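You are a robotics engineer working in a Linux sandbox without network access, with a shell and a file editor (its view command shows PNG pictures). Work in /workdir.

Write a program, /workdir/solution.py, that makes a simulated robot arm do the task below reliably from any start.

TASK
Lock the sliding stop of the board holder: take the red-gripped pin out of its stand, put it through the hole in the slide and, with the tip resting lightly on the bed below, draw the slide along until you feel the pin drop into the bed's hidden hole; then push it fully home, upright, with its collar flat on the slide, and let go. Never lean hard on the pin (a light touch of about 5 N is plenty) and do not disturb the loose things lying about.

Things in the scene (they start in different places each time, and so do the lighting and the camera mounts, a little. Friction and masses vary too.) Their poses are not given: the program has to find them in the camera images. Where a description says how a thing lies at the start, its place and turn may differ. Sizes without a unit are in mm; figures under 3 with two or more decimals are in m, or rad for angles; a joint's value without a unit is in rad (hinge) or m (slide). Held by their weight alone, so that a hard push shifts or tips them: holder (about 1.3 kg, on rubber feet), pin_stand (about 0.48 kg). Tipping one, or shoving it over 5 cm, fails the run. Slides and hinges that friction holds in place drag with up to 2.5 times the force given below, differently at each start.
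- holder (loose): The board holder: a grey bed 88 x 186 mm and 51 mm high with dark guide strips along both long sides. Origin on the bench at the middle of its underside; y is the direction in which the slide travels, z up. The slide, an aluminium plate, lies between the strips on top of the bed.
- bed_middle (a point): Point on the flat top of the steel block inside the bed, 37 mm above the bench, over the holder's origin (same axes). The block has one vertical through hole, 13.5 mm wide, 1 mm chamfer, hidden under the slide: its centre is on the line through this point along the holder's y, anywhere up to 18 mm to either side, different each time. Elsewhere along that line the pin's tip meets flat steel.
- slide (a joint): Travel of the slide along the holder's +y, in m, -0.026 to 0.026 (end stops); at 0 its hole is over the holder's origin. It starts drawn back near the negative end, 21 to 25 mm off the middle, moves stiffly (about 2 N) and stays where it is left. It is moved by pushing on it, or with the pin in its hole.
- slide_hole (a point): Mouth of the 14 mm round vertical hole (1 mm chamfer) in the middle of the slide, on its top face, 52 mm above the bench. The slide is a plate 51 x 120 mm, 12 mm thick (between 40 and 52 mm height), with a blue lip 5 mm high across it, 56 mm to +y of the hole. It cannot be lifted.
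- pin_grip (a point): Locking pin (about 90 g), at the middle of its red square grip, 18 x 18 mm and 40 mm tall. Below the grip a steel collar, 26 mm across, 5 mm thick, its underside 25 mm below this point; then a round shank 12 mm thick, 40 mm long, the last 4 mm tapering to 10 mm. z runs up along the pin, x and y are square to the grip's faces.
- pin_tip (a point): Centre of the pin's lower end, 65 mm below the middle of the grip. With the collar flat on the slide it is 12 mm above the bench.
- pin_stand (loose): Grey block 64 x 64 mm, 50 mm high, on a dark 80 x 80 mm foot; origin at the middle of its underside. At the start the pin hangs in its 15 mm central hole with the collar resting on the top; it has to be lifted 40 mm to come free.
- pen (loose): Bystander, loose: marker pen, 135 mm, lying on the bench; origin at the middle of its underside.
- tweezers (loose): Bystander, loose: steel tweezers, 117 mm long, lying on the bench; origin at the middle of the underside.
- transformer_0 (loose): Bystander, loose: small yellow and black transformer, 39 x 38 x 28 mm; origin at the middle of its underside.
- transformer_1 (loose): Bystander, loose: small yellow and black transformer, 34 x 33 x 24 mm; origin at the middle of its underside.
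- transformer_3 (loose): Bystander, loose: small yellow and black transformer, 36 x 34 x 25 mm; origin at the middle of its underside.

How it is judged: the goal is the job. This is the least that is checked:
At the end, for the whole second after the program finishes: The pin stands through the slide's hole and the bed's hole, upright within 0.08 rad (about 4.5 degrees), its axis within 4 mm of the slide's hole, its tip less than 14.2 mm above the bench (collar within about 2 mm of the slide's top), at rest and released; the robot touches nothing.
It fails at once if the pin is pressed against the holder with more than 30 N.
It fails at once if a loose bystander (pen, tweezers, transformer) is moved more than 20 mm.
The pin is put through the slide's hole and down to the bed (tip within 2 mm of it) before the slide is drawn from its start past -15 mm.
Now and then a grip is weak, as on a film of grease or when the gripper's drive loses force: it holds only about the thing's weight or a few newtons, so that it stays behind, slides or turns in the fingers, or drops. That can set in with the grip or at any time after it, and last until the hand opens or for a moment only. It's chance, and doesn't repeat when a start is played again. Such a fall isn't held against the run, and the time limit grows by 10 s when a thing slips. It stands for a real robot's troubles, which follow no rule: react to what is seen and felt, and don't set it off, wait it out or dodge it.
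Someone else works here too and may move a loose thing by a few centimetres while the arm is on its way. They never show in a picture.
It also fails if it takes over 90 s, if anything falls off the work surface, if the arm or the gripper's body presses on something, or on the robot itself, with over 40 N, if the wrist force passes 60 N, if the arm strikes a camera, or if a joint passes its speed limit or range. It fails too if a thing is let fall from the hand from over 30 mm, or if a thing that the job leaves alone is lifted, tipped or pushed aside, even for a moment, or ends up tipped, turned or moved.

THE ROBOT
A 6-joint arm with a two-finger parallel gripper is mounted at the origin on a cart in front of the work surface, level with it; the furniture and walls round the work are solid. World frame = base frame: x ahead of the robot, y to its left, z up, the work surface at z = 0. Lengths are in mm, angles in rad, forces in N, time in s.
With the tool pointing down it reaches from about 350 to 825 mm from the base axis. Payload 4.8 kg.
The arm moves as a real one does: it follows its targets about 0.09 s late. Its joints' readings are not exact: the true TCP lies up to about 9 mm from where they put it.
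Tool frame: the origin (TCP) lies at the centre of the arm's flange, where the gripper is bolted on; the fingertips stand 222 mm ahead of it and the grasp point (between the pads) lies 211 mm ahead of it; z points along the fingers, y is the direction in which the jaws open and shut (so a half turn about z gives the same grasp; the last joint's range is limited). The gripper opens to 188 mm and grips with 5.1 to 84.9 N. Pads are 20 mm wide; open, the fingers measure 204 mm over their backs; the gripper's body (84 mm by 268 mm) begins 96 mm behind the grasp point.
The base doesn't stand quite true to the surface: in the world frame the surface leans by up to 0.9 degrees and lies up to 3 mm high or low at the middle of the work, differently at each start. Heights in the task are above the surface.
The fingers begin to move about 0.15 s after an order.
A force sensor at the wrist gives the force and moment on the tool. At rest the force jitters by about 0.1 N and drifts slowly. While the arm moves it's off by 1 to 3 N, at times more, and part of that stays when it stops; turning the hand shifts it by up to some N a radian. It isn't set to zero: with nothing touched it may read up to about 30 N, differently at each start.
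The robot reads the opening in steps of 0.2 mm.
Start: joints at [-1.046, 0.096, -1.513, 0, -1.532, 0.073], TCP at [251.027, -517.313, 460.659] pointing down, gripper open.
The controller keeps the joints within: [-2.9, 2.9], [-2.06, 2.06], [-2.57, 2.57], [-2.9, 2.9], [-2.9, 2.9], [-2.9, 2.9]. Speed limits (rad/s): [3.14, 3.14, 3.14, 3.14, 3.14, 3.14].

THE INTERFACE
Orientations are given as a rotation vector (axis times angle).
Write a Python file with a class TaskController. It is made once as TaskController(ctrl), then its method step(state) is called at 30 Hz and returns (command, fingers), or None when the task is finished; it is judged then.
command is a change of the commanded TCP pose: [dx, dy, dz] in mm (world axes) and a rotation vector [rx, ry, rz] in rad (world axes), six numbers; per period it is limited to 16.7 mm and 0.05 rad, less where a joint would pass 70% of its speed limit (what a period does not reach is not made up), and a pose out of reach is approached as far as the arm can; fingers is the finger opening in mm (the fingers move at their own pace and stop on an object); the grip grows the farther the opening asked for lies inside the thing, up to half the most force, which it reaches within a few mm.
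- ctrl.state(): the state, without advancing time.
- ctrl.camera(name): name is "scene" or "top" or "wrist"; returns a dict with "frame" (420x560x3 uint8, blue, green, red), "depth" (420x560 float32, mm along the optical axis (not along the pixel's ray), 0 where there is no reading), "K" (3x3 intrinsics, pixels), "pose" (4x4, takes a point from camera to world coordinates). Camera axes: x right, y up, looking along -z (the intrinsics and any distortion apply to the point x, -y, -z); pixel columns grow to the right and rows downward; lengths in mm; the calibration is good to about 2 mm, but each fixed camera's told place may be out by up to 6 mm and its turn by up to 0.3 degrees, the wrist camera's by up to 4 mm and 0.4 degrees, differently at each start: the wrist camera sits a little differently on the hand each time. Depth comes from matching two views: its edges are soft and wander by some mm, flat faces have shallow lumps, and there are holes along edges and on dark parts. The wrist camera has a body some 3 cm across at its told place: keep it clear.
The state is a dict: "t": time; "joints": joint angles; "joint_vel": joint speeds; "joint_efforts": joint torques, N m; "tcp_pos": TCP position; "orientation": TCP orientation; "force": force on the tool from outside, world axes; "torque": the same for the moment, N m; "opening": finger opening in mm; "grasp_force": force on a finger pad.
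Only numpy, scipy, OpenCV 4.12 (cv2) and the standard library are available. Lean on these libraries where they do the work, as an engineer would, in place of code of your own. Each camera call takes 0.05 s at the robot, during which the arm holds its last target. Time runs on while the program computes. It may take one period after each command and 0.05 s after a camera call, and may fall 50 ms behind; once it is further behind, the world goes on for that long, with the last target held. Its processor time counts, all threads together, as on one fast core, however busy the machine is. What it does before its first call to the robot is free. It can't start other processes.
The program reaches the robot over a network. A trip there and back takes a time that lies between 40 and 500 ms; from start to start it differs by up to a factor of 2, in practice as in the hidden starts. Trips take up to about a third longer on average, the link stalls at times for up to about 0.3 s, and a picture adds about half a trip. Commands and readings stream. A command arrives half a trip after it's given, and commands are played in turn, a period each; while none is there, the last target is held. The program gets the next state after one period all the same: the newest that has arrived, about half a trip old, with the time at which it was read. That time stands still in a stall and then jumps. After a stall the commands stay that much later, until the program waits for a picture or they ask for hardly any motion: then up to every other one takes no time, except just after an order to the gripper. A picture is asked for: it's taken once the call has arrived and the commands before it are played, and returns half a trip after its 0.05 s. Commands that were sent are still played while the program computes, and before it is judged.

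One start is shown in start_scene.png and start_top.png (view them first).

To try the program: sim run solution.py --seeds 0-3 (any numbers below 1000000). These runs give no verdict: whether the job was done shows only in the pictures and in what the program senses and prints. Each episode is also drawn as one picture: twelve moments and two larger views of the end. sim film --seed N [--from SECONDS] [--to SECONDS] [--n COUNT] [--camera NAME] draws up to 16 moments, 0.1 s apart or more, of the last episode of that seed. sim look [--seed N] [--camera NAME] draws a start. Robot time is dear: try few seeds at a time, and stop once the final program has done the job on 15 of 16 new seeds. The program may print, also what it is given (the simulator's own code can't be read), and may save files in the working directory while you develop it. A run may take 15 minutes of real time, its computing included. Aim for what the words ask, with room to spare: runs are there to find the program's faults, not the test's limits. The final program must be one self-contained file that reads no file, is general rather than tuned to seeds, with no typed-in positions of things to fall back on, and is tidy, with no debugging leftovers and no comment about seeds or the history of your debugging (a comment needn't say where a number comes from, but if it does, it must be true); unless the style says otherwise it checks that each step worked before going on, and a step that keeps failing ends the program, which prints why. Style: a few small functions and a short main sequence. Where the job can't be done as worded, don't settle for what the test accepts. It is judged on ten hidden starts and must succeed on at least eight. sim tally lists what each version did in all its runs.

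View /workdir/start_scene.png

View /workdir/start_top.png

```bash
cd /workdir; ls -la; sim --help; sim run --help; sim look --help; sim film --help; nproc; python3 -V
```

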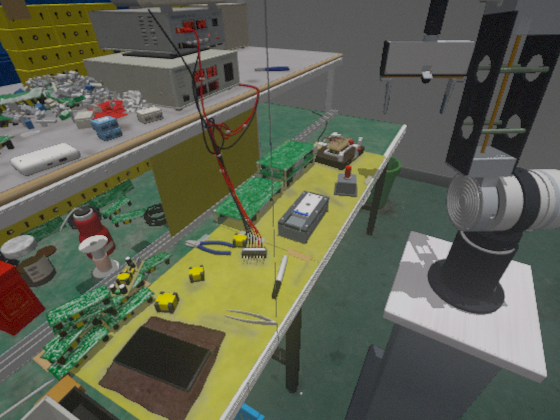

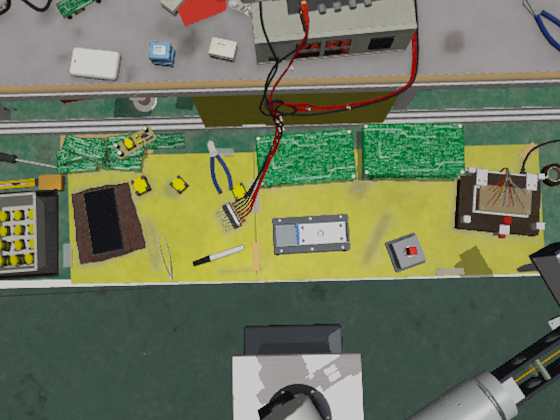

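```text
total 776
drwxr-xr-x  3 agent agent   4096 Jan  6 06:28 .
drwxr-xr-x 23 root  root    4096 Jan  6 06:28 ..
drwxr-xr-x  2 agent agent   4096 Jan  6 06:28 pics
-rw-r--r--  1 agent agent 401291 Jan  1  1970 start_scene.png
-rw-r--r--  1 agent agent 376868 Jan  1  1970 start_top.png
usage: sim [-h] {run,look,film,tally} ...

positional arguments:
  {run,look,film,tally}

options:
  -h, --help            show this help message and exit
usage: sim run [-h] [--seeds SEEDS] [--film] program

positional arguments:
  program

options:
  -h, --help     show this help message and exit
  --seeds SEEDS
  --film
usage: sim look [-h] [--seed SEED] [--camera CAMERA]

options:
  -h, --help       show this help message and exit
  --seed SEED
  --camera CAMERA
usage: sim film [-h] [--seed SEED] [--from START] [--to STOP] [--n N]
                [--camera CAMERA]

options:
  -h, --help       show this help message and exit
  --seed SEED
  --from START
  --to STOP
  --n N
  --camera CAMERA
4
Python 3.13.15
```

```bash
cd /workdir; for s in 1 2 3 4 5 6; do sim look --seed $s --camera top; done; sim look --seed 1 --camera wrist; ls pics
cat > p0.py <<'E'
import numpy as np, pickle
class TaskController:
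    def __init__(s, ctrl):
        s.c=ctrl; s.n=0
    def step(s, st):
        if s.n==0:
            print(st)
            d={n:s.c.camera(n) for n in ("scene","top","wrist")}
            for n in d: print(n,d[n].keys(),d[n]['K'],d[n]['pose'])
            pickle.dump((st,d),open('/workdir/d0.pkl','wb'))
        s.n+=1
        print(st['t'])
        if s.n>10: return None
        return np.zeros(6),188
E
sim run p0.py --seeds 1
```

```text
picture: /workdir/pics/look_1.png
picture: /workdir/pics/look_2.png
picture: /workdir/pics/look_3.png
picture: /workdir/pics/look_4.png
picture: /workdir/pics/look_5.png
picture: /workdir/pics/look_6.png
picture: /workdir/pics/look_7.png
look_1.png
look_2.png
look_3.png
look_4.png
look_5.png
look_6.png
look_7.png
seed 1: ran (2.38 s)
  peaks (forces smoothed over 0.04 s; joint_speed as a share of its limit): {'wrist_N': 0.08, 'joint_speed': 0.0}
  printed:
    {'t': 0.0, 'joints': array([-1.04972417,  0.09646909, -1.51323779,  0.00457758, -1.5295518 ,
            0.07299894]), 'joint_vel': array([-0.00188565, -0.00031896, -0.00022097, -0.001667  ,  0.00138894,
            0.00113612]), 'joint_efforts': array([ 2.73184570e-01, -3.46201265e+01,  2.57976317e+01, -1.18859388e+00,
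           -2.08628074e-01,  1.97607654e-02]), 'tcp_pos': array([ 249.91914361, -518.20668555,  460.3065819 ]), 'orientation': array([-2.6568044 ,  1.67106586, -0.00660233]), 'force': array([ 0.68792475, -4.75482426, -2.10897037]), 'torque': array([0.018757  , 0.00845644, 0.00127553]), 'grasp_force': 0.0, 'opening': 188.135}
    scene dict_keys(['frame', 'depth', 'K', 'pose']) [[299.84265386   0.         283.1442785 ]
     [  0.         299.84265386 209.82710889]
     [  0.           0.           1.        ]] [[-8.74392010e-01  2.97394381e-01 -3.83399524e-01  1.80656916e+02]
     [-4.85166152e-01 -5.24070487e-01  6.99974235e-01  6.36727930e+02]
     [ 7.24002915e-03  7.98064350e-01  6.02528734e-01  5.79995284e+02]
     [ 0.00000000e+00  0.00000000e+00  0.00000000e+00  1.00000000e+00]]
    top dict_keys(['frame', 'depth', 'K', 'pose']) [[553.39988584   0.         277.1408339 ]
     [  0.         553.39988584 214.1293947 ]
     [  0.           0.           1.        ]] [[-1.91695648e-02  9.96513571e-01 -8.11987106e-02  3.58205947e+02]
     [-9.99798837e-01 -1.86266383e-02  7.43867402e-03  3.02618988e+01]
     [ 5.90028060e-03  8.13249726e-02  9.96670174e-01  1.37662209e+03]
     [ 0.00000000e+00  0.00000000e+00  0.00000000e+00  1.00000000e+00]]
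    wrist dict_keys(['frame', 'depth', 'K', 'pose']) [[302.93481656   0.         276.21607493]
     [  0.         302.93481656 209.6106993 ]
     [  0.           0.           1.        ]] [[-9.00479256e-01  4.22280335e-01  1.04002064e-01  3.00416436e+02]
     [-4.34862736e-01 -8.71192216e-01 -2.27856367e-01 -5.83734507e+02]
     [-5.61347403e-03 -2.50406554e-01  9.68124500e-01  4.40503840e+02]
     [ 0.00000000e+00  0.00000000e+00  0.00000000e+00  1.00000000e+00]]
    0.0
    0.6417
    0.6833
    0.7167
    0.7417
    0.775
    0.8083
    0.8333
    0.8833
    0.9167
    0.9417
seed 1 drawn, picture: /workdir/pics/film_1_1.png
1 run
```

```bash
cd /workdir; python3 -c "
import cv2,numpy as np,pickle
im=[cv2.imread(f'pics/look_{i}.png') for i in range(1,7)]
print(im[0].shape)
cv2.imwrite('m.png',np.vstack([np.hstack(im[:3]),np.hstack(im[3:])]))
st,d=pickle.load(open('d0.pkl','rb'))
r=[]
for n in d:
    z=d[n]['depth'];v=z[z>0];c=cv2.applyColorMap(np.clip((z-np.percentile(v,2))/(np.percentile(v,70)-np.percentile(v,2))*255,0,255).astype('uint8'),cv2.COLORMAP_TURBO);c[z==0]=0
    r.append(np.vstack([d[n]['frame'],c]))
cv2.imwrite('m2.png',np.hstack(r))
"
```

View /workdir/m.png

View /workdir/m2.png

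```text
(420, 560, 3)
```

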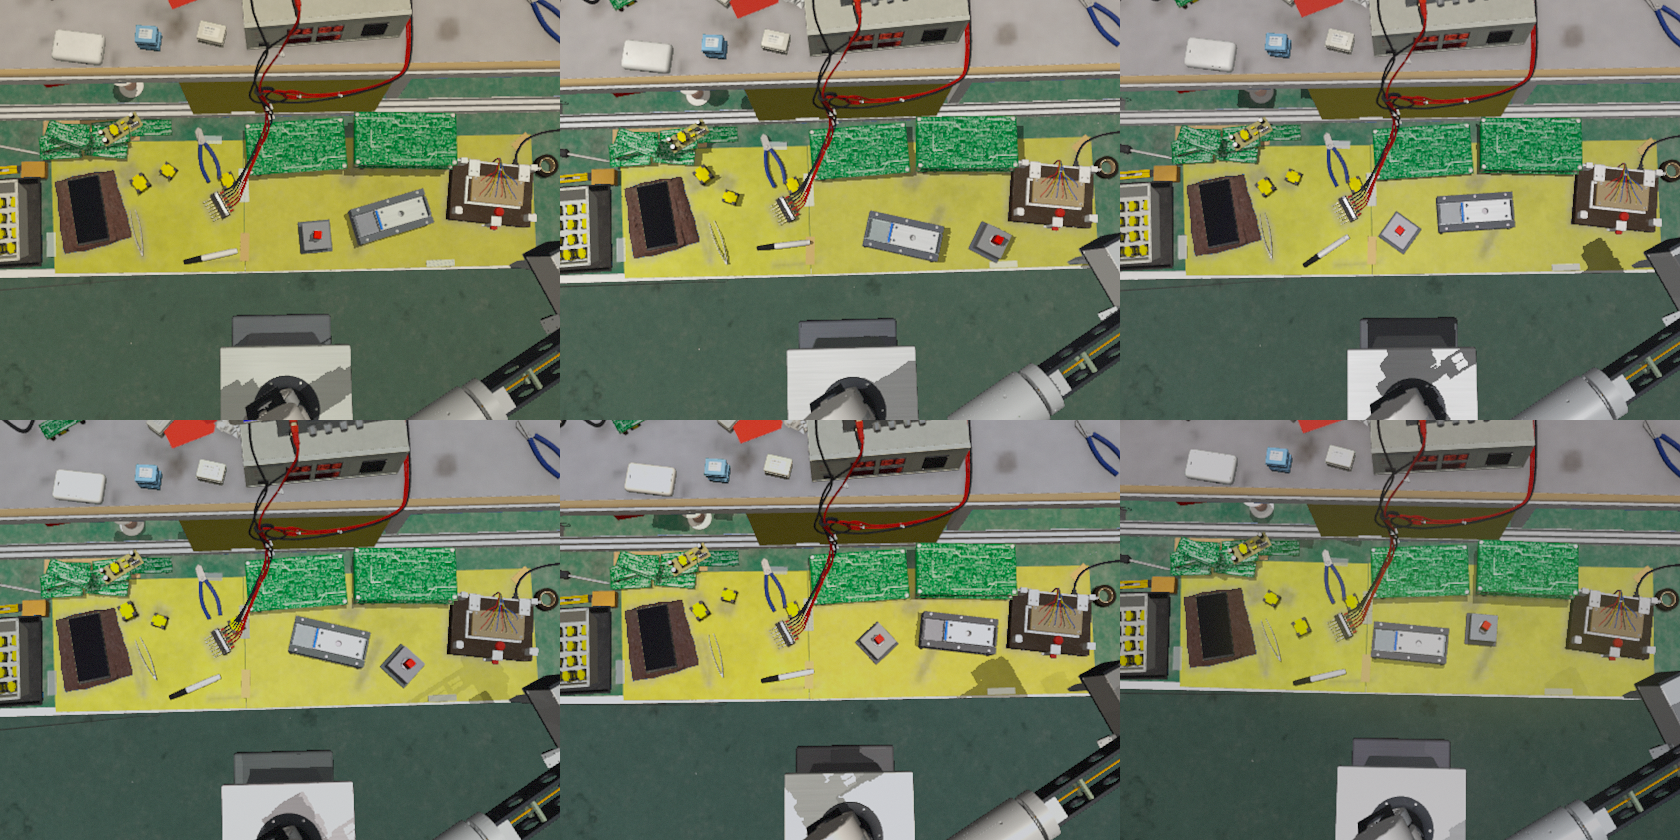

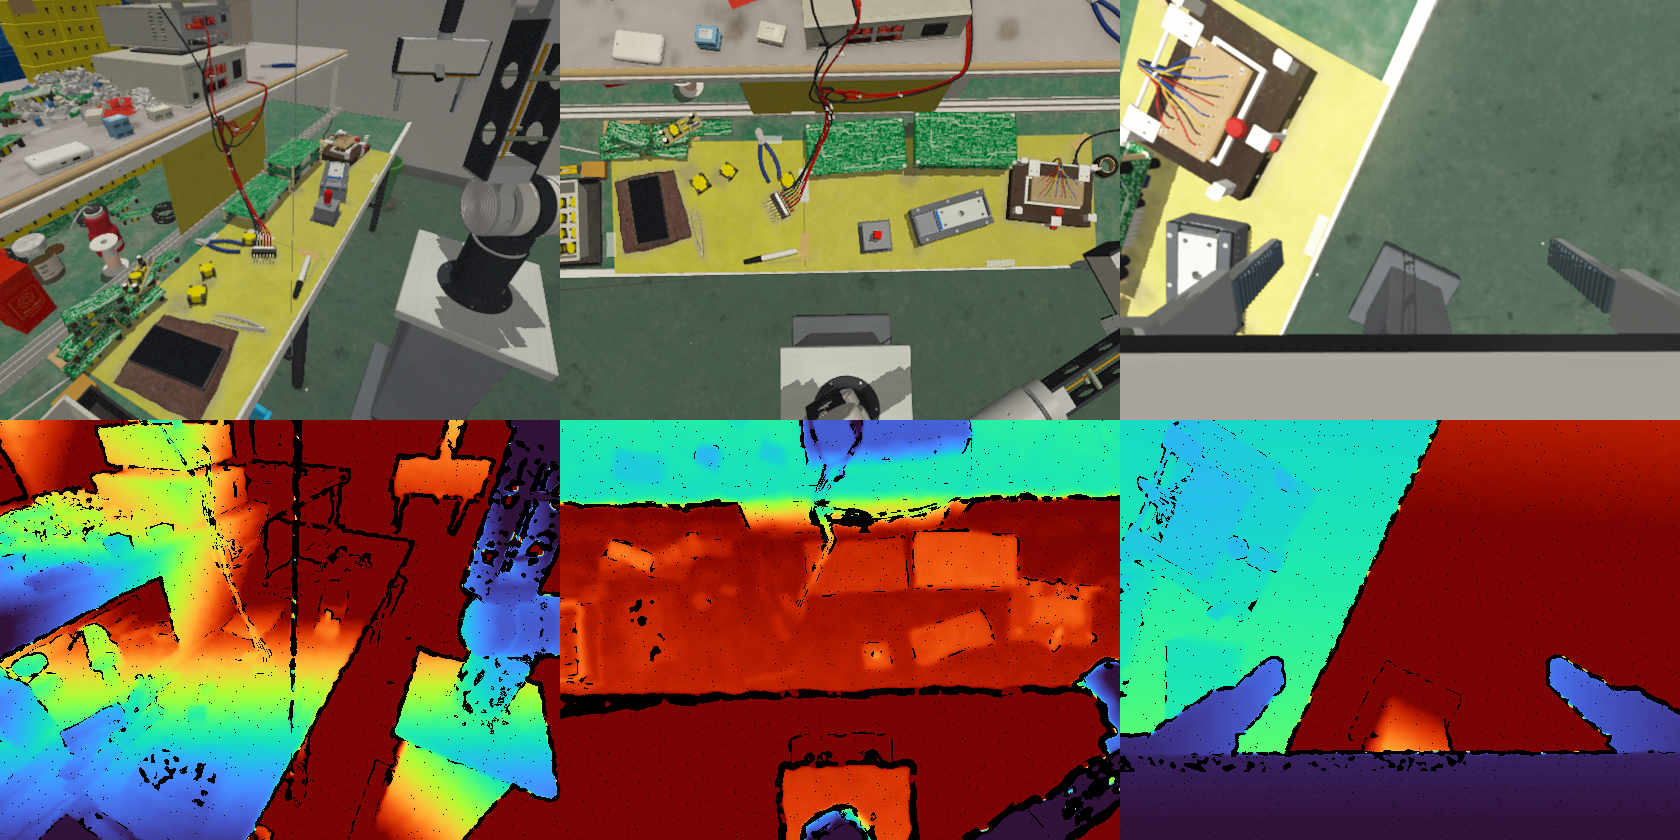

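```bash
cd /workdir; cat > u.py <<'E'
import cv2,numpy as np,pickle
from scipy.spatial.transform import Rotation as R
np.set_printoptions(precision=3,suppress=True,linewidth=160)
def cloud(c):
    K=c['K'];z=c['depth'];v,u=np.indices(z.shape)
    p=np.stack([(u-K[0,2])/K[0,0]*z,-(v-K[1,2])/K[1,1]*z,-z],-1)
    P=p@c['pose'][:3,:3].T+c['pose'][:3,3];P[z==0]=np.nan
    return P
E
python3 -c "
from u import *
st,d=pickle.load(open('d0.pkl','rb'))
T=np.eye(4);T[:3,:3]=R.from_rotvec(st['orientation']).as_matrix();T[:3,3]=st['tcp_pos']
print(T);print(np.linalg.inv(T)@d['wrist']['pose'])
out=[]
for n in ('top','scene'):
  P=cloud(d[n]).reshape(-1,3);P=P[~np.isnan(P[:,0])]
  H=np.full((350,700),-50.)
  i=((900-P[:,0])/2).astype(int);j=((700-P[:,1])/2).astype(int);k=(i>=0)&(i<350)&(j>=0)&(j<700)
  np.maximum.at(H,(i[k],j[k]),P[k,2]);H=cv2.dilate(H,np.ones((2,2)))
  c=cv2.applyColorMap((np.sqrt(np.clip((H+10)/500,0,1))*255).astype('uint8'),cv2.COLORMAP_TURBO)
  c=cv2.resize(c,None,fx=2,fy=2,interpolation=0)
  for x in range(200,901,100): cv2.line(c,(0,900-x),(1400,900-x),(255,255,255));cv2.putText(c,str(x),(0,900-x),0,.5,(255,255,255))
  for y in range(-700,701,100): cv2.line(c,(700-y,0),(700-y,700),(255,255,255));cv2.putText(c,str(y),(700-y,690),0,.5,(255,255,255))
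  out.append(c)
cv2.imwrite('m.png',np.vstack(out))
P=cloud(d['top'])
for uv in [(300,30),(100,50),(300,150),(400,140),(490,190),(316,235),(390,215),(260,130),(245,170),(300,200)]: print(uv,P[uv[1],uv[0]])
"
```

View /workdir/m.png

```text
[[   0.433   -0.901    0.005  249.919]
 [  -0.901   -0.433    0.    -518.207]
 [   0.002   -0.005   -1.     460.307]
 [   0.       0.       0.       1.   ]]
[[  0.002   0.968   0.252  80.893]
 [  1.     -0.002   0.    -17.044]
 [  0.001   0.252  -0.968  20.045]
 [  0.      0.      0.      1.   ]]
(300, 30) [772.977 -25.046 400.665]
(100, 50) [767.162 358.239 335.83 ]
(300, 150) [623.119 -38.569  41.811]
(400, 140) [ 633.847 -273.501   87.064]
(490, 190) [ 512.566 -486.765   72.44 ]
(316, 235) [412.398 -68.379  95.455]
(390, 215) [ 458.373 -249.26    59.619]
(260, 130) [668.432  57.785  67.432]
(245, 170) [574.976  96.111  49.379]
(300, 200) [504.073 -37.556   6.348]
```

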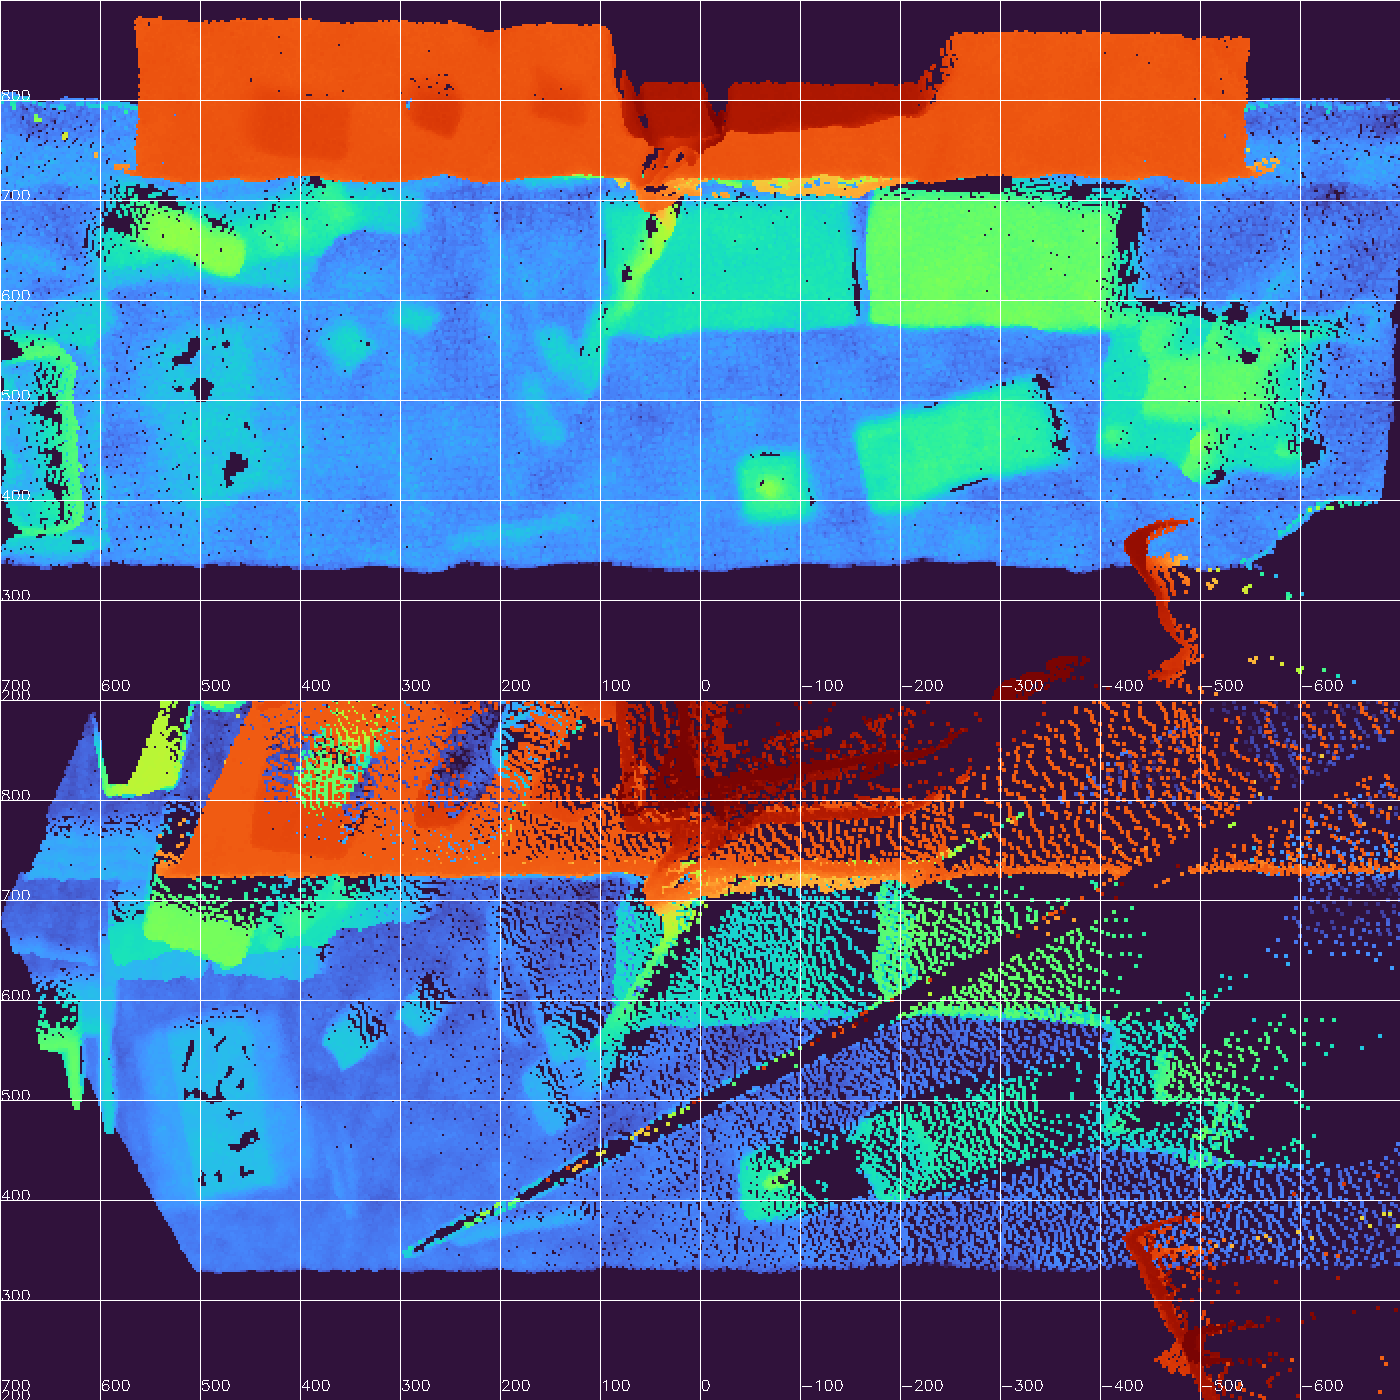

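```bash
cd /workdir; cat > p1.py <<'E'
import numpy as np, pickle
from scipy.spatial.transform import Rotation as R
def down(yaw): return R.from_euler('z',yaw)*R.from_euler('x',np.pi)
class TaskController:
    def __init__(s, ctrl):
        s.c=ctrl; s.g=s.main(); s.f=188; s.log=[]; s.pics=[]
    def step(s, st):
        s.st=st
        c=next(s.g,None)
        s.log.append((st,c,s.f))
        if c is None:
            pickle.dump((s.log,s.pics),open('/workdir/d1.pkl','wb'));return None
        return c,s.f
    def wait(s,n):
        for i in range(n): yield np.zeros(6)
    def move(s,p,r,v=250):
        d=np.r_[np.array(p)-s.p,(r*s.r.inv()).as_rotvec()]
        n=int(30*max(.4,1.5*np.linalg.norm(d[:3])/v,1.5*np.linalg.norm(d[3:])/1.2))
        u=np.linspace(0,1,n+1);u=u*u*(3-2*u)
        for k in np.diff(u): yield d*k
        s.p=np.array(p,float);s.r=r
        yield from s.wait(12)
    def pic(s):
        c=s.c.camera('wrist');st=s.c.state();s.pics.append((st,c));print(st['t'],s.p,st['tcp_pos'],st['opening'],st['force'])
    def main(s):
        s.p=s.st['tcp_pos'].copy();s.r=R.from_rotvec(s.st['orientation'])
        s.f=100
        yield from s.move([440,-260,430],down(0)); s.pic()
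        s.f=40
        yield from s.move([440,-260,350],down(.3)); s.pic()
        s.f=18
        yield from s.move([440,-260,310],down(.3)); s.pic()
        s.f=0
        yield from s.move([440,-260,400],down(.3)); s.pic()
        s.f=60
        yield from s.move([412,-68,400],down(0)); s.pic()
        yield from s.move([412,-68,340],down(0)); s.pic()
E
sim run p1.py --seeds 1; python3 -c "
from u import *
log,p=pickle.load(open('d1.pkl','rb'))
im=[c['frame'] for s,c in p]
def dm(z):
    c=cv2.applyColorMap(np.clip((z-150)/280*255,0,255).astype('uint8'),cv2.COLORMAP_TURBO);c[z==0]=0;return c
dd=[dm(c['depth']) for s,c in p]
cv2.imwrite('m.png',np.vstack([np.hstack(im[:3]),np.hstack(dd[:3]),np.hstack(im[3:]),np.hstack(dd[3:])]))
"
```

View /workdir/m.png

```text
seed 1: ran (9.95 s)
  peaks (forces smoothed over 0.04 s; joint_speed as a share of its limit): {'wrist_N': 3.67, 'joint_speed': 0.29}
  printed:
    2.4833 [ 440. -260.  430.] [ 441.37700861 -258.46392955  430.23656348] 100.076 [ 2.22583627 -0.39629656 -2.31440914]
    3.5833 [ 440. -260.  350.] [ 441.14705731 -259.16902991  350.43271977] 39.991 [ 2.00405733  0.76530899 -2.2557511 ]
    4.6167 [ 440. -260.  310.] [ 441.04704845 -259.16217749  310.22259759] 17.927 [ 1.79128147  0.54794652 -2.07824768]
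    5.7917 [ 440. -260.  400.] [ 440.93184309 -259.30841688  399.84948649] 0.39399999999999996 [ 1.69779036  0.51273672 -2.15574678]
    7.55 [412. -68. 400.] [412.80704842 -67.15563994 401.01063535] 60.085 [ 1.99697246 -0.74246687 -2.02061883]
    8.6 [412. -68. 340.] [413.09175054 -67.00557838 340.49534935] 60.085 [ 2.14435718 -0.36005851 -2.0499287 ]
seed 1 drawn, picture: /workdir/pics/film_2_1.png
1 run
```

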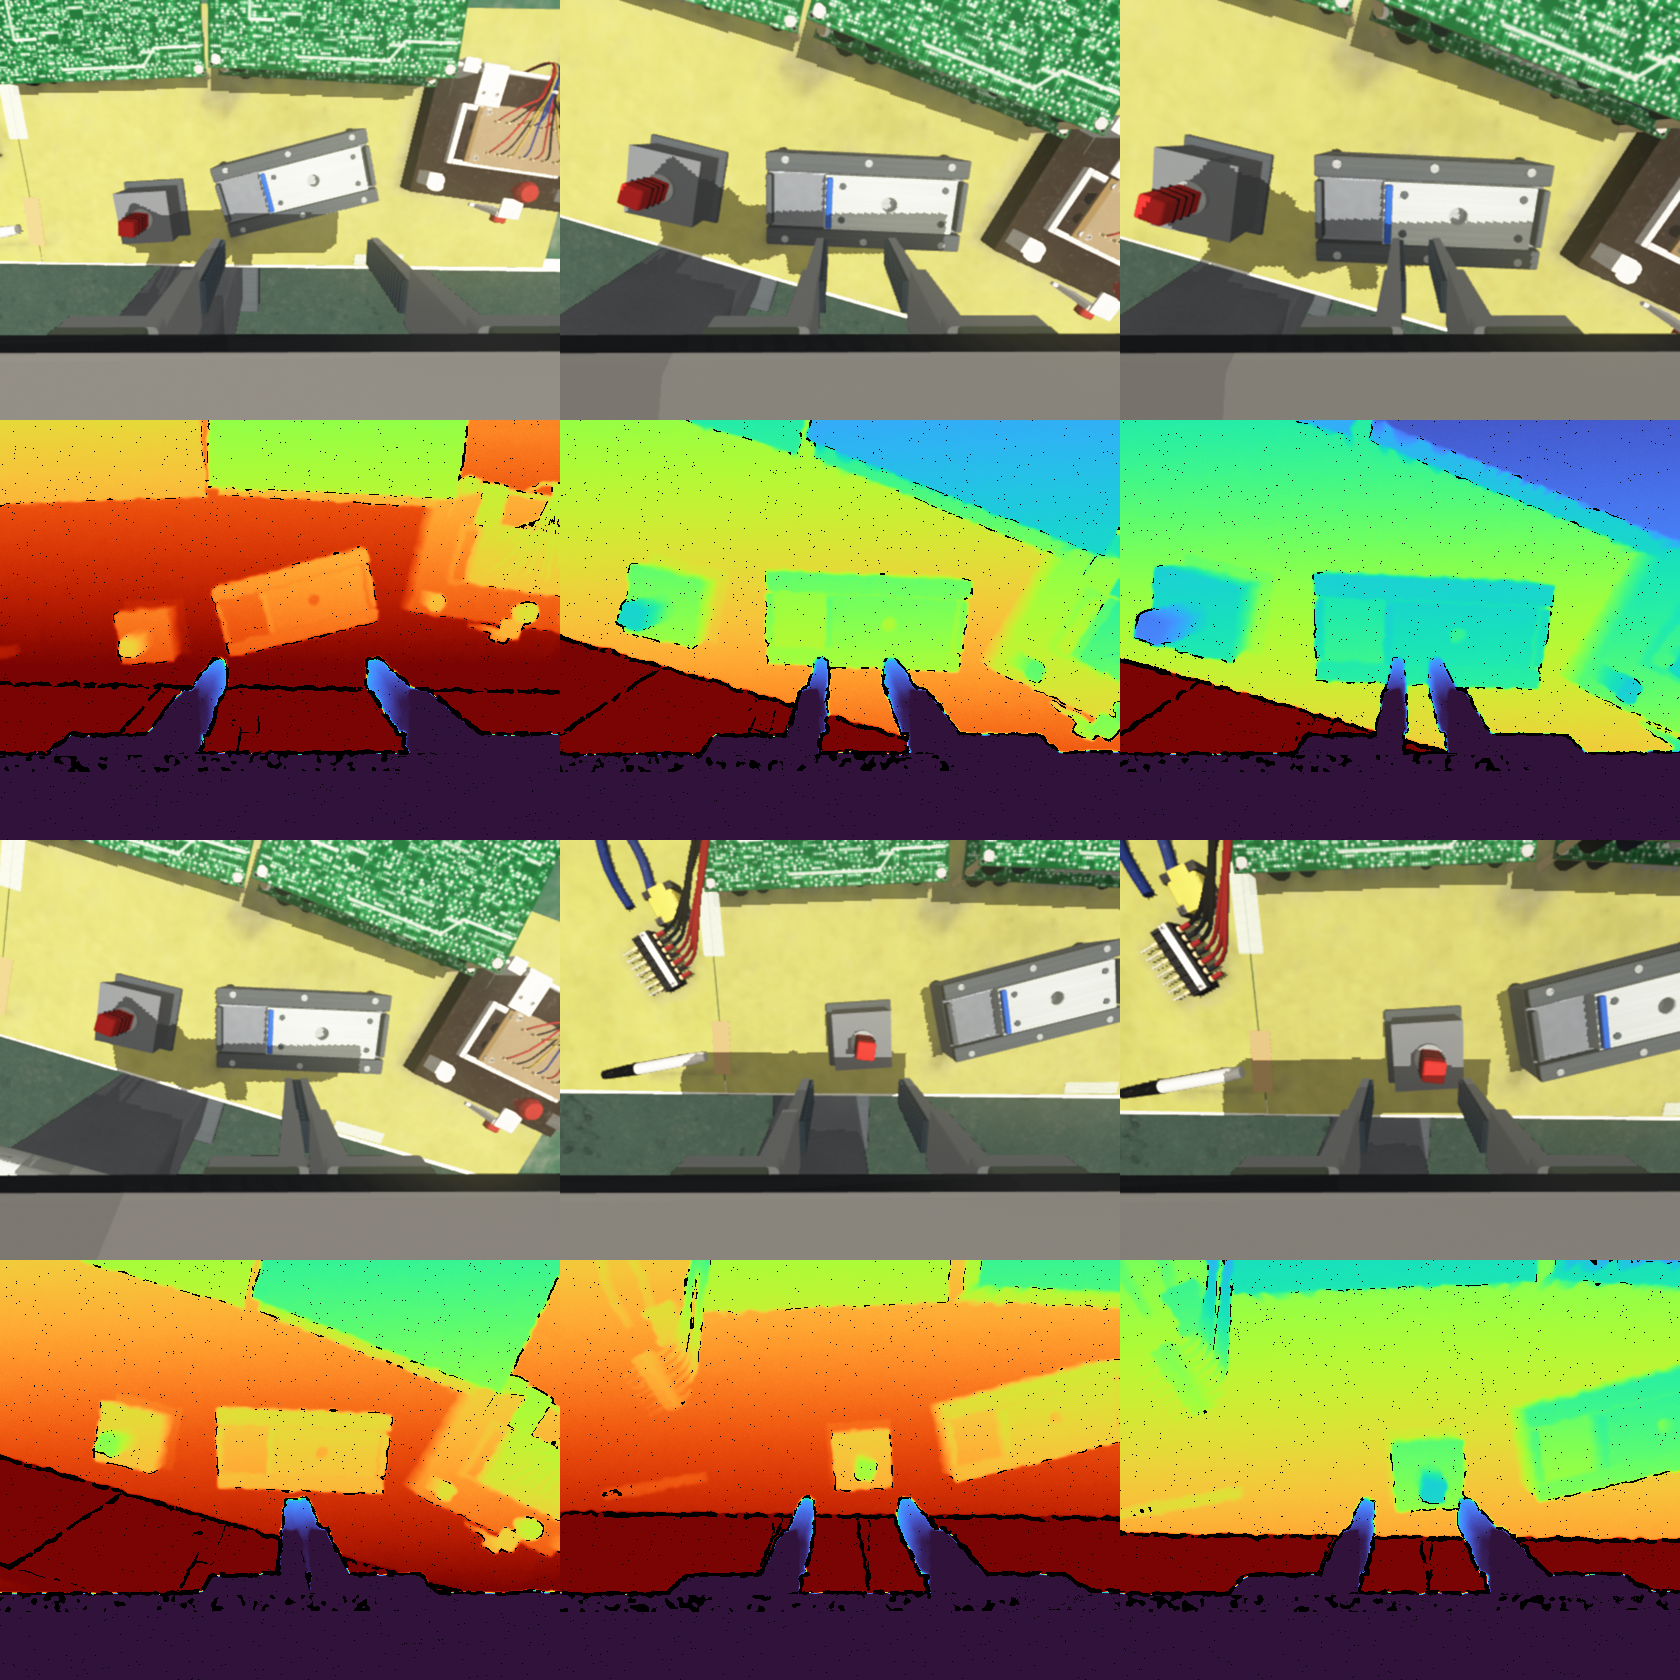

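```bash
cd /workdir; cat > a1.py <<'E'
from u import *
log,p=pickle.load(open('d1.pkl','rb'))
def ortho(c,z,x0,y0,hx,hy,s=4):
    X,Y=np.meshgrid(x0+hx-np.arange(2*hx*s)/s,y0+hy-np.arange(2*hy*s)/s,indexing='ij')
    P=np.stack([X,Y,X*0+z],-1);q=(P-c['pose'][:3,3])@c['pose'][:3,:3];K=c['K']
    u=(K[0,0]*q[...,0]/-q[...,2]+K[0,2]).astype('f');v=(K[1,1]*q[...,1]/q[...,2]+K[1,2]).astype('f')
    H=np.nan_to_num(cloud(c)[...,2]).astype('f')
    h=cv2.remap(H,u,v,0)
    return cv2.remap(c['frame'],u,v,cv2.INTER_CUBIC),cv2.applyColorMap(np.clip((h-z+20)/30*255,0,255).astype('uint8'),cv2.COLORMAP_TURBO)
rows=[]
for i in (0,1,2):
    c=p[i][1];P=cloud(c)
    hsv=cv2.cvtColor(c['frame'],cv2.COLOR_BGR2HSV)
    m=(abs(hsv[...,0].astype(int)-29)<5)&(hsv[...,1]>70)&(abs(P[...,2])<15)
    Q=P[m];A=np.c_[Q[:,0]-440,Q[:,1]+260,np.ones(len(Q))];w=np.linalg.lstsq(A,Q[:,2])[0];print(w*[1000,1000,1],np.std(A@w-Q[:,2]))
    rows.append(np.hstack(ortho(c,w[2]+52,460,-265,50,100)))
c=p[5][1]
z=cv2.resize(c['frame'][160:300,200:400],None,fx=4,fy=4,interpolation=cv2.INTER_CUBIC)
z2=cv2.resize(p[2][1]['frame'][160:300,0:200],None,fx=4,fy=4,interpolation=cv2.INTER_CUBIC)
rows.append(np.hstack([z,z2]))
cv2.imwrite('m.png',np.vstack(rows))
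for st,c in p:
    T=np.eye(4);T[:3,:3]=R.from_rotvec(st['orientation']).as_matrix();T[:3,3]=st['tcp_pos']
    print((np.linalg.inv(T)@c['pose'])[:3].ravel())
a=np.array([np.r_[s['t'],s['tcp_pos'],s['force'],s['opening']] for s,c,f in log]);print(a[50:130])
E
python3 a1.py
```

View /workdir/m.png

```text
[-7.576 -3.987  5.316] 1.3890655806508407
[-8.713 -5.45   5.28 ] 1.2646838262898181
[-9.306 -5.49   5.242] 1.244950263234509
[  0.002   0.968   0.252  80.854   1.     -0.002   0.    -17.055   0.001   0.252  -0.968  20.071]
[  0.002   0.968   0.252  81.039   1.     -0.002  -0.    -17.029   0.001   0.252  -0.968  19.918]
[  0.002   0.968   0.252  80.893   1.     -0.002   0.    -17.033   0.001   0.252  -0.968  20.145]
[  0.002   0.967   0.253  80.837   1.     -0.002   0.001 -17.067   0.001   0.253  -0.967  20.726]
[  0.001   0.967   0.253  80.834   1.     -0.001   0.001 -16.895   0.001   0.253  -0.967  20.021]
[  0.002   0.968   0.252  80.858   1.     -0.002   0.    -17.042   0.001   0.252  -0.968  20.014]
[[   1.617  414.55  -294.8    435.778    1.699    0.269   -3.389  100.076]
 [   1.65   418.171 -289.687  435.415    1.79     0.234   -2.591  100.076]
 [   1.675  420.793 -285.939  435.237    1.5     -0.42    -2.046  100.076]
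 [   1.717  424.975 -279.871  435.036    1.879   -1.142   -2.508  100.076]
 [   1.742  427.374 -276.356  434.964    1.679   -0.451   -2.763  100.076]
 [   1.775  430.405 -271.811  434.911    1.935   -0.047   -2.131  100.076]
 [   1.808  432.705 -268.362  434.925    2.826    1.609   -1.594  100.076]
 [   1.85   434.801 -265.503  434.754    2.262   -0.913   -0.06   100.076]
 [   1.883  436.51  -263.192  434.132    2.039    0.187   -1.262  100.076]
 [   1.908  437.699 -261.64   433.599    3.281    0.722   -1.865  100.076]
 [   1.95   439.169 -259.912  432.969    3.155    0.051   -2.192  100.076]
 [   1.983  440.04  -258.906  432.439    2.444   -0.102   -1.805  100.076]
 [   2.008  440.518 -258.371  432.051    2.802    0.121   -2.283  100.076]
 [   2.042  440.874 -258.112  431.665    2.445   -0.009   -2.093  100.076]
 [   2.083  441.031 -258.148  431.346    2.64    -0.094   -2.163  100.076]
 [   2.108  441.049 -258.259  431.191    2.153   -0.493   -2.272  100.076]
 [   2.15   441.108 -258.356  430.958    2.182   -0.561   -2.233  100.076]
 [   2.175  441.163 -258.349  430.849    2.421   -0.316   -2.196  100.076]
 [   2.217  441.217 -258.396  430.69     2.295   -0.707   -2.338  100.076]
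 [   2.25   441.249 -258.411  430.579    2.37    -0.6     -2.263  100.076]
 [   2.525  441.383 -258.467  430.22     2.217   -0.473   -2.203  100.076]
 [   2.55   441.389 -258.467  430.205    2.203   -0.424   -2.248  100.076]
 [   2.583  441.384 -258.48   430.195    2.162   -0.423   -2.175  100.076]
 [   2.625  441.394 -258.476  430.215    2.121   -0.382   -2.224  100.076]
 [   2.658  441.439 -258.491  430.178    2.059   -0.39    -1.968  100.076]
 [   2.692  441.541 -258.585  429.891    2.016   -0.63    -0.253  100.076]
 [   2.725  441.711 -258.643  428.297    2.444   -1.167    0.873  100.076]
 [   2.75   441.805 -258.68   425.838    2.488   -0.649    1.316  100.076]
 [   2.783  441.849 -258.709  420.985    2.262   -0.074    1.132   97.318]
 [   2.808  441.849 -258.699  416.498    2.15    -0.725   -0.569   93.378]
 [   2.858  441.809 -258.678  406.719    2.75     0.159   -1.529   83.134]
 [   2.892  441.848 -258.708  399.331    1.759    0.4     -0.654   75.648]
 [   2.925  441.879 -258.673  391.156    1.723   -0.194   -1.291   67.965]
 [   2.933  441.863 -258.679  389.068    1.662    0.097   -0.951   65.995]
 [   2.992  441.727 -258.622  374.727    1.146    0.035   -3.19    52.008]
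 [   3.017  441.667 -258.572  369.111    2.133    0.142   -3.614   47.083]
 [   3.058  441.536 -258.519  361.041    1.494   -0.235   -4.438   42.946]
 [   3.083  441.447 -258.479  357.158    1.592    0.345   -4.944   41.764]
 [   3.117  441.351 -258.41   353.447    2.297    0.375   -4.317   40.779]
 [   3.158  441.311 -258.407  351.213    2.041    0.456   -3.703   40.385]
 [   3.175  441.328 -258.426  350.894    1.866    0.578   -3.181   40.188]
 [   3.225  441.524 -258.519  350.807    2.314    0.623   -2.232   39.991]
 [   3.25   441.597 -258.576  350.85     2.463    1.035   -2.067   39.991]
 [   3.283  441.57  -258.734  350.824    2.075    0.625   -2.116   39.991]
 [   3.317  441.502 -258.84   350.77     1.736    0.619   -2.291   39.991]
 [   3.358  441.494 -258.945  350.825    1.687    0.719   -2.008   39.991]
 [   3.625  441.114 -259.177  350.384    2.04     0.789   -2.217   39.991]
 [   3.658  441.101 -259.18   350.362    1.99     0.752   -2.309   39.991]
 [   3.692  441.089 -259.179  350.35     1.971    0.757   -2.207   39.991]
 [   3.725  441.079 -259.182  350.351    2.128    0.847   -2.24    39.991]
 [   3.758  441.085 -259.186  350.268    1.947    0.904   -2.097   39.991]
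 [   3.792  441.124 -259.219  349.972    2.211    0.917   -1.44    39.991]
 [   3.817  441.185 -259.242  349.294    2.082    0.957   -0.695   39.991]
 [   3.858  441.28  -259.288  346.75     1.862    0.629   -1.321   39.597]
 [   3.892  441.24  -259.262  343.822    1.486    0.514   -1.421   36.051]
 [   3.925  441.188 -259.236  340.395    1.101    0.699   -1.935   30.141]
 [   3.958  441.195 -259.243  336.28     1.399    0.58    -2.224   24.231]
 [   3.983  441.181 -259.232  332.772    1.525    0.873   -1.885   21.67 ]
 [   4.     441.146 -259.213  330.318    1.623    0.812   -2.427   20.685]
 [   4.05   440.987 -259.139  322.959    1.994    1.274   -2.421   18.912]
 [   4.092  440.877 -259.07   317.561    2.02     0.693   -3.494   18.321]
 [   4.125  440.801 -259.039  314.108    1.854    0.331   -3.395   18.124]
 [   4.158  440.736 -259.003  311.714    1.944    0.716   -3.382   18.124]
 [   4.192  440.727 -259.006  310.497    1.56     0.514   -3.288   18.124]
 [   4.217  440.796 -259.033  310.189    1.709    0.446   -2.774   18.124]
 [   4.25   440.941 -259.102  310.186    1.897    0.294   -2.357   17.927]
 [   4.283  441.035 -259.149  310.273    2.035    0.561   -1.922   17.927]
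 [   4.308  441.054 -259.166  310.24     1.995    0.521   -1.928   17.927]
 [   4.342  441.029 -259.152  310.165    1.685    0.635   -2.271   17.927]
 [   4.383  441.053 -259.157  310.227    1.822    0.716   -1.977   17.927]
 [   4.65   441.057 -259.156  310.234    1.836    0.424   -1.974   17.927]
 [   4.692  441.037 -259.155  310.198    1.658    0.532   -2.293   17.927]
 [   4.717  441.042 -259.159  310.21     1.716    0.617   -2.222   17.927]
 [   4.75   441.056 -259.158  310.233    1.823    0.681   -2.007   17.927]
 [   4.792  441.04  -259.157  310.198    1.661    0.629   -2.115   17.927]
 [   4.817  441.036 -259.154  310.184    1.738    0.764   -2.245   17.927]
 [   4.858  440.992 -259.13   310.246    3.69    -0.265   -3.022   17.927]
 [   4.883  440.651 -258.951  310.711    2.478    0.395   -4.352   17.927]
 [   4.925  439.817 -258.606  314.007    1.347    0.922   -6.414   15.169]
 [   4.958  439.333 -258.467  319.535    0.714   -0.178   -4.425    9.85 ]]
```

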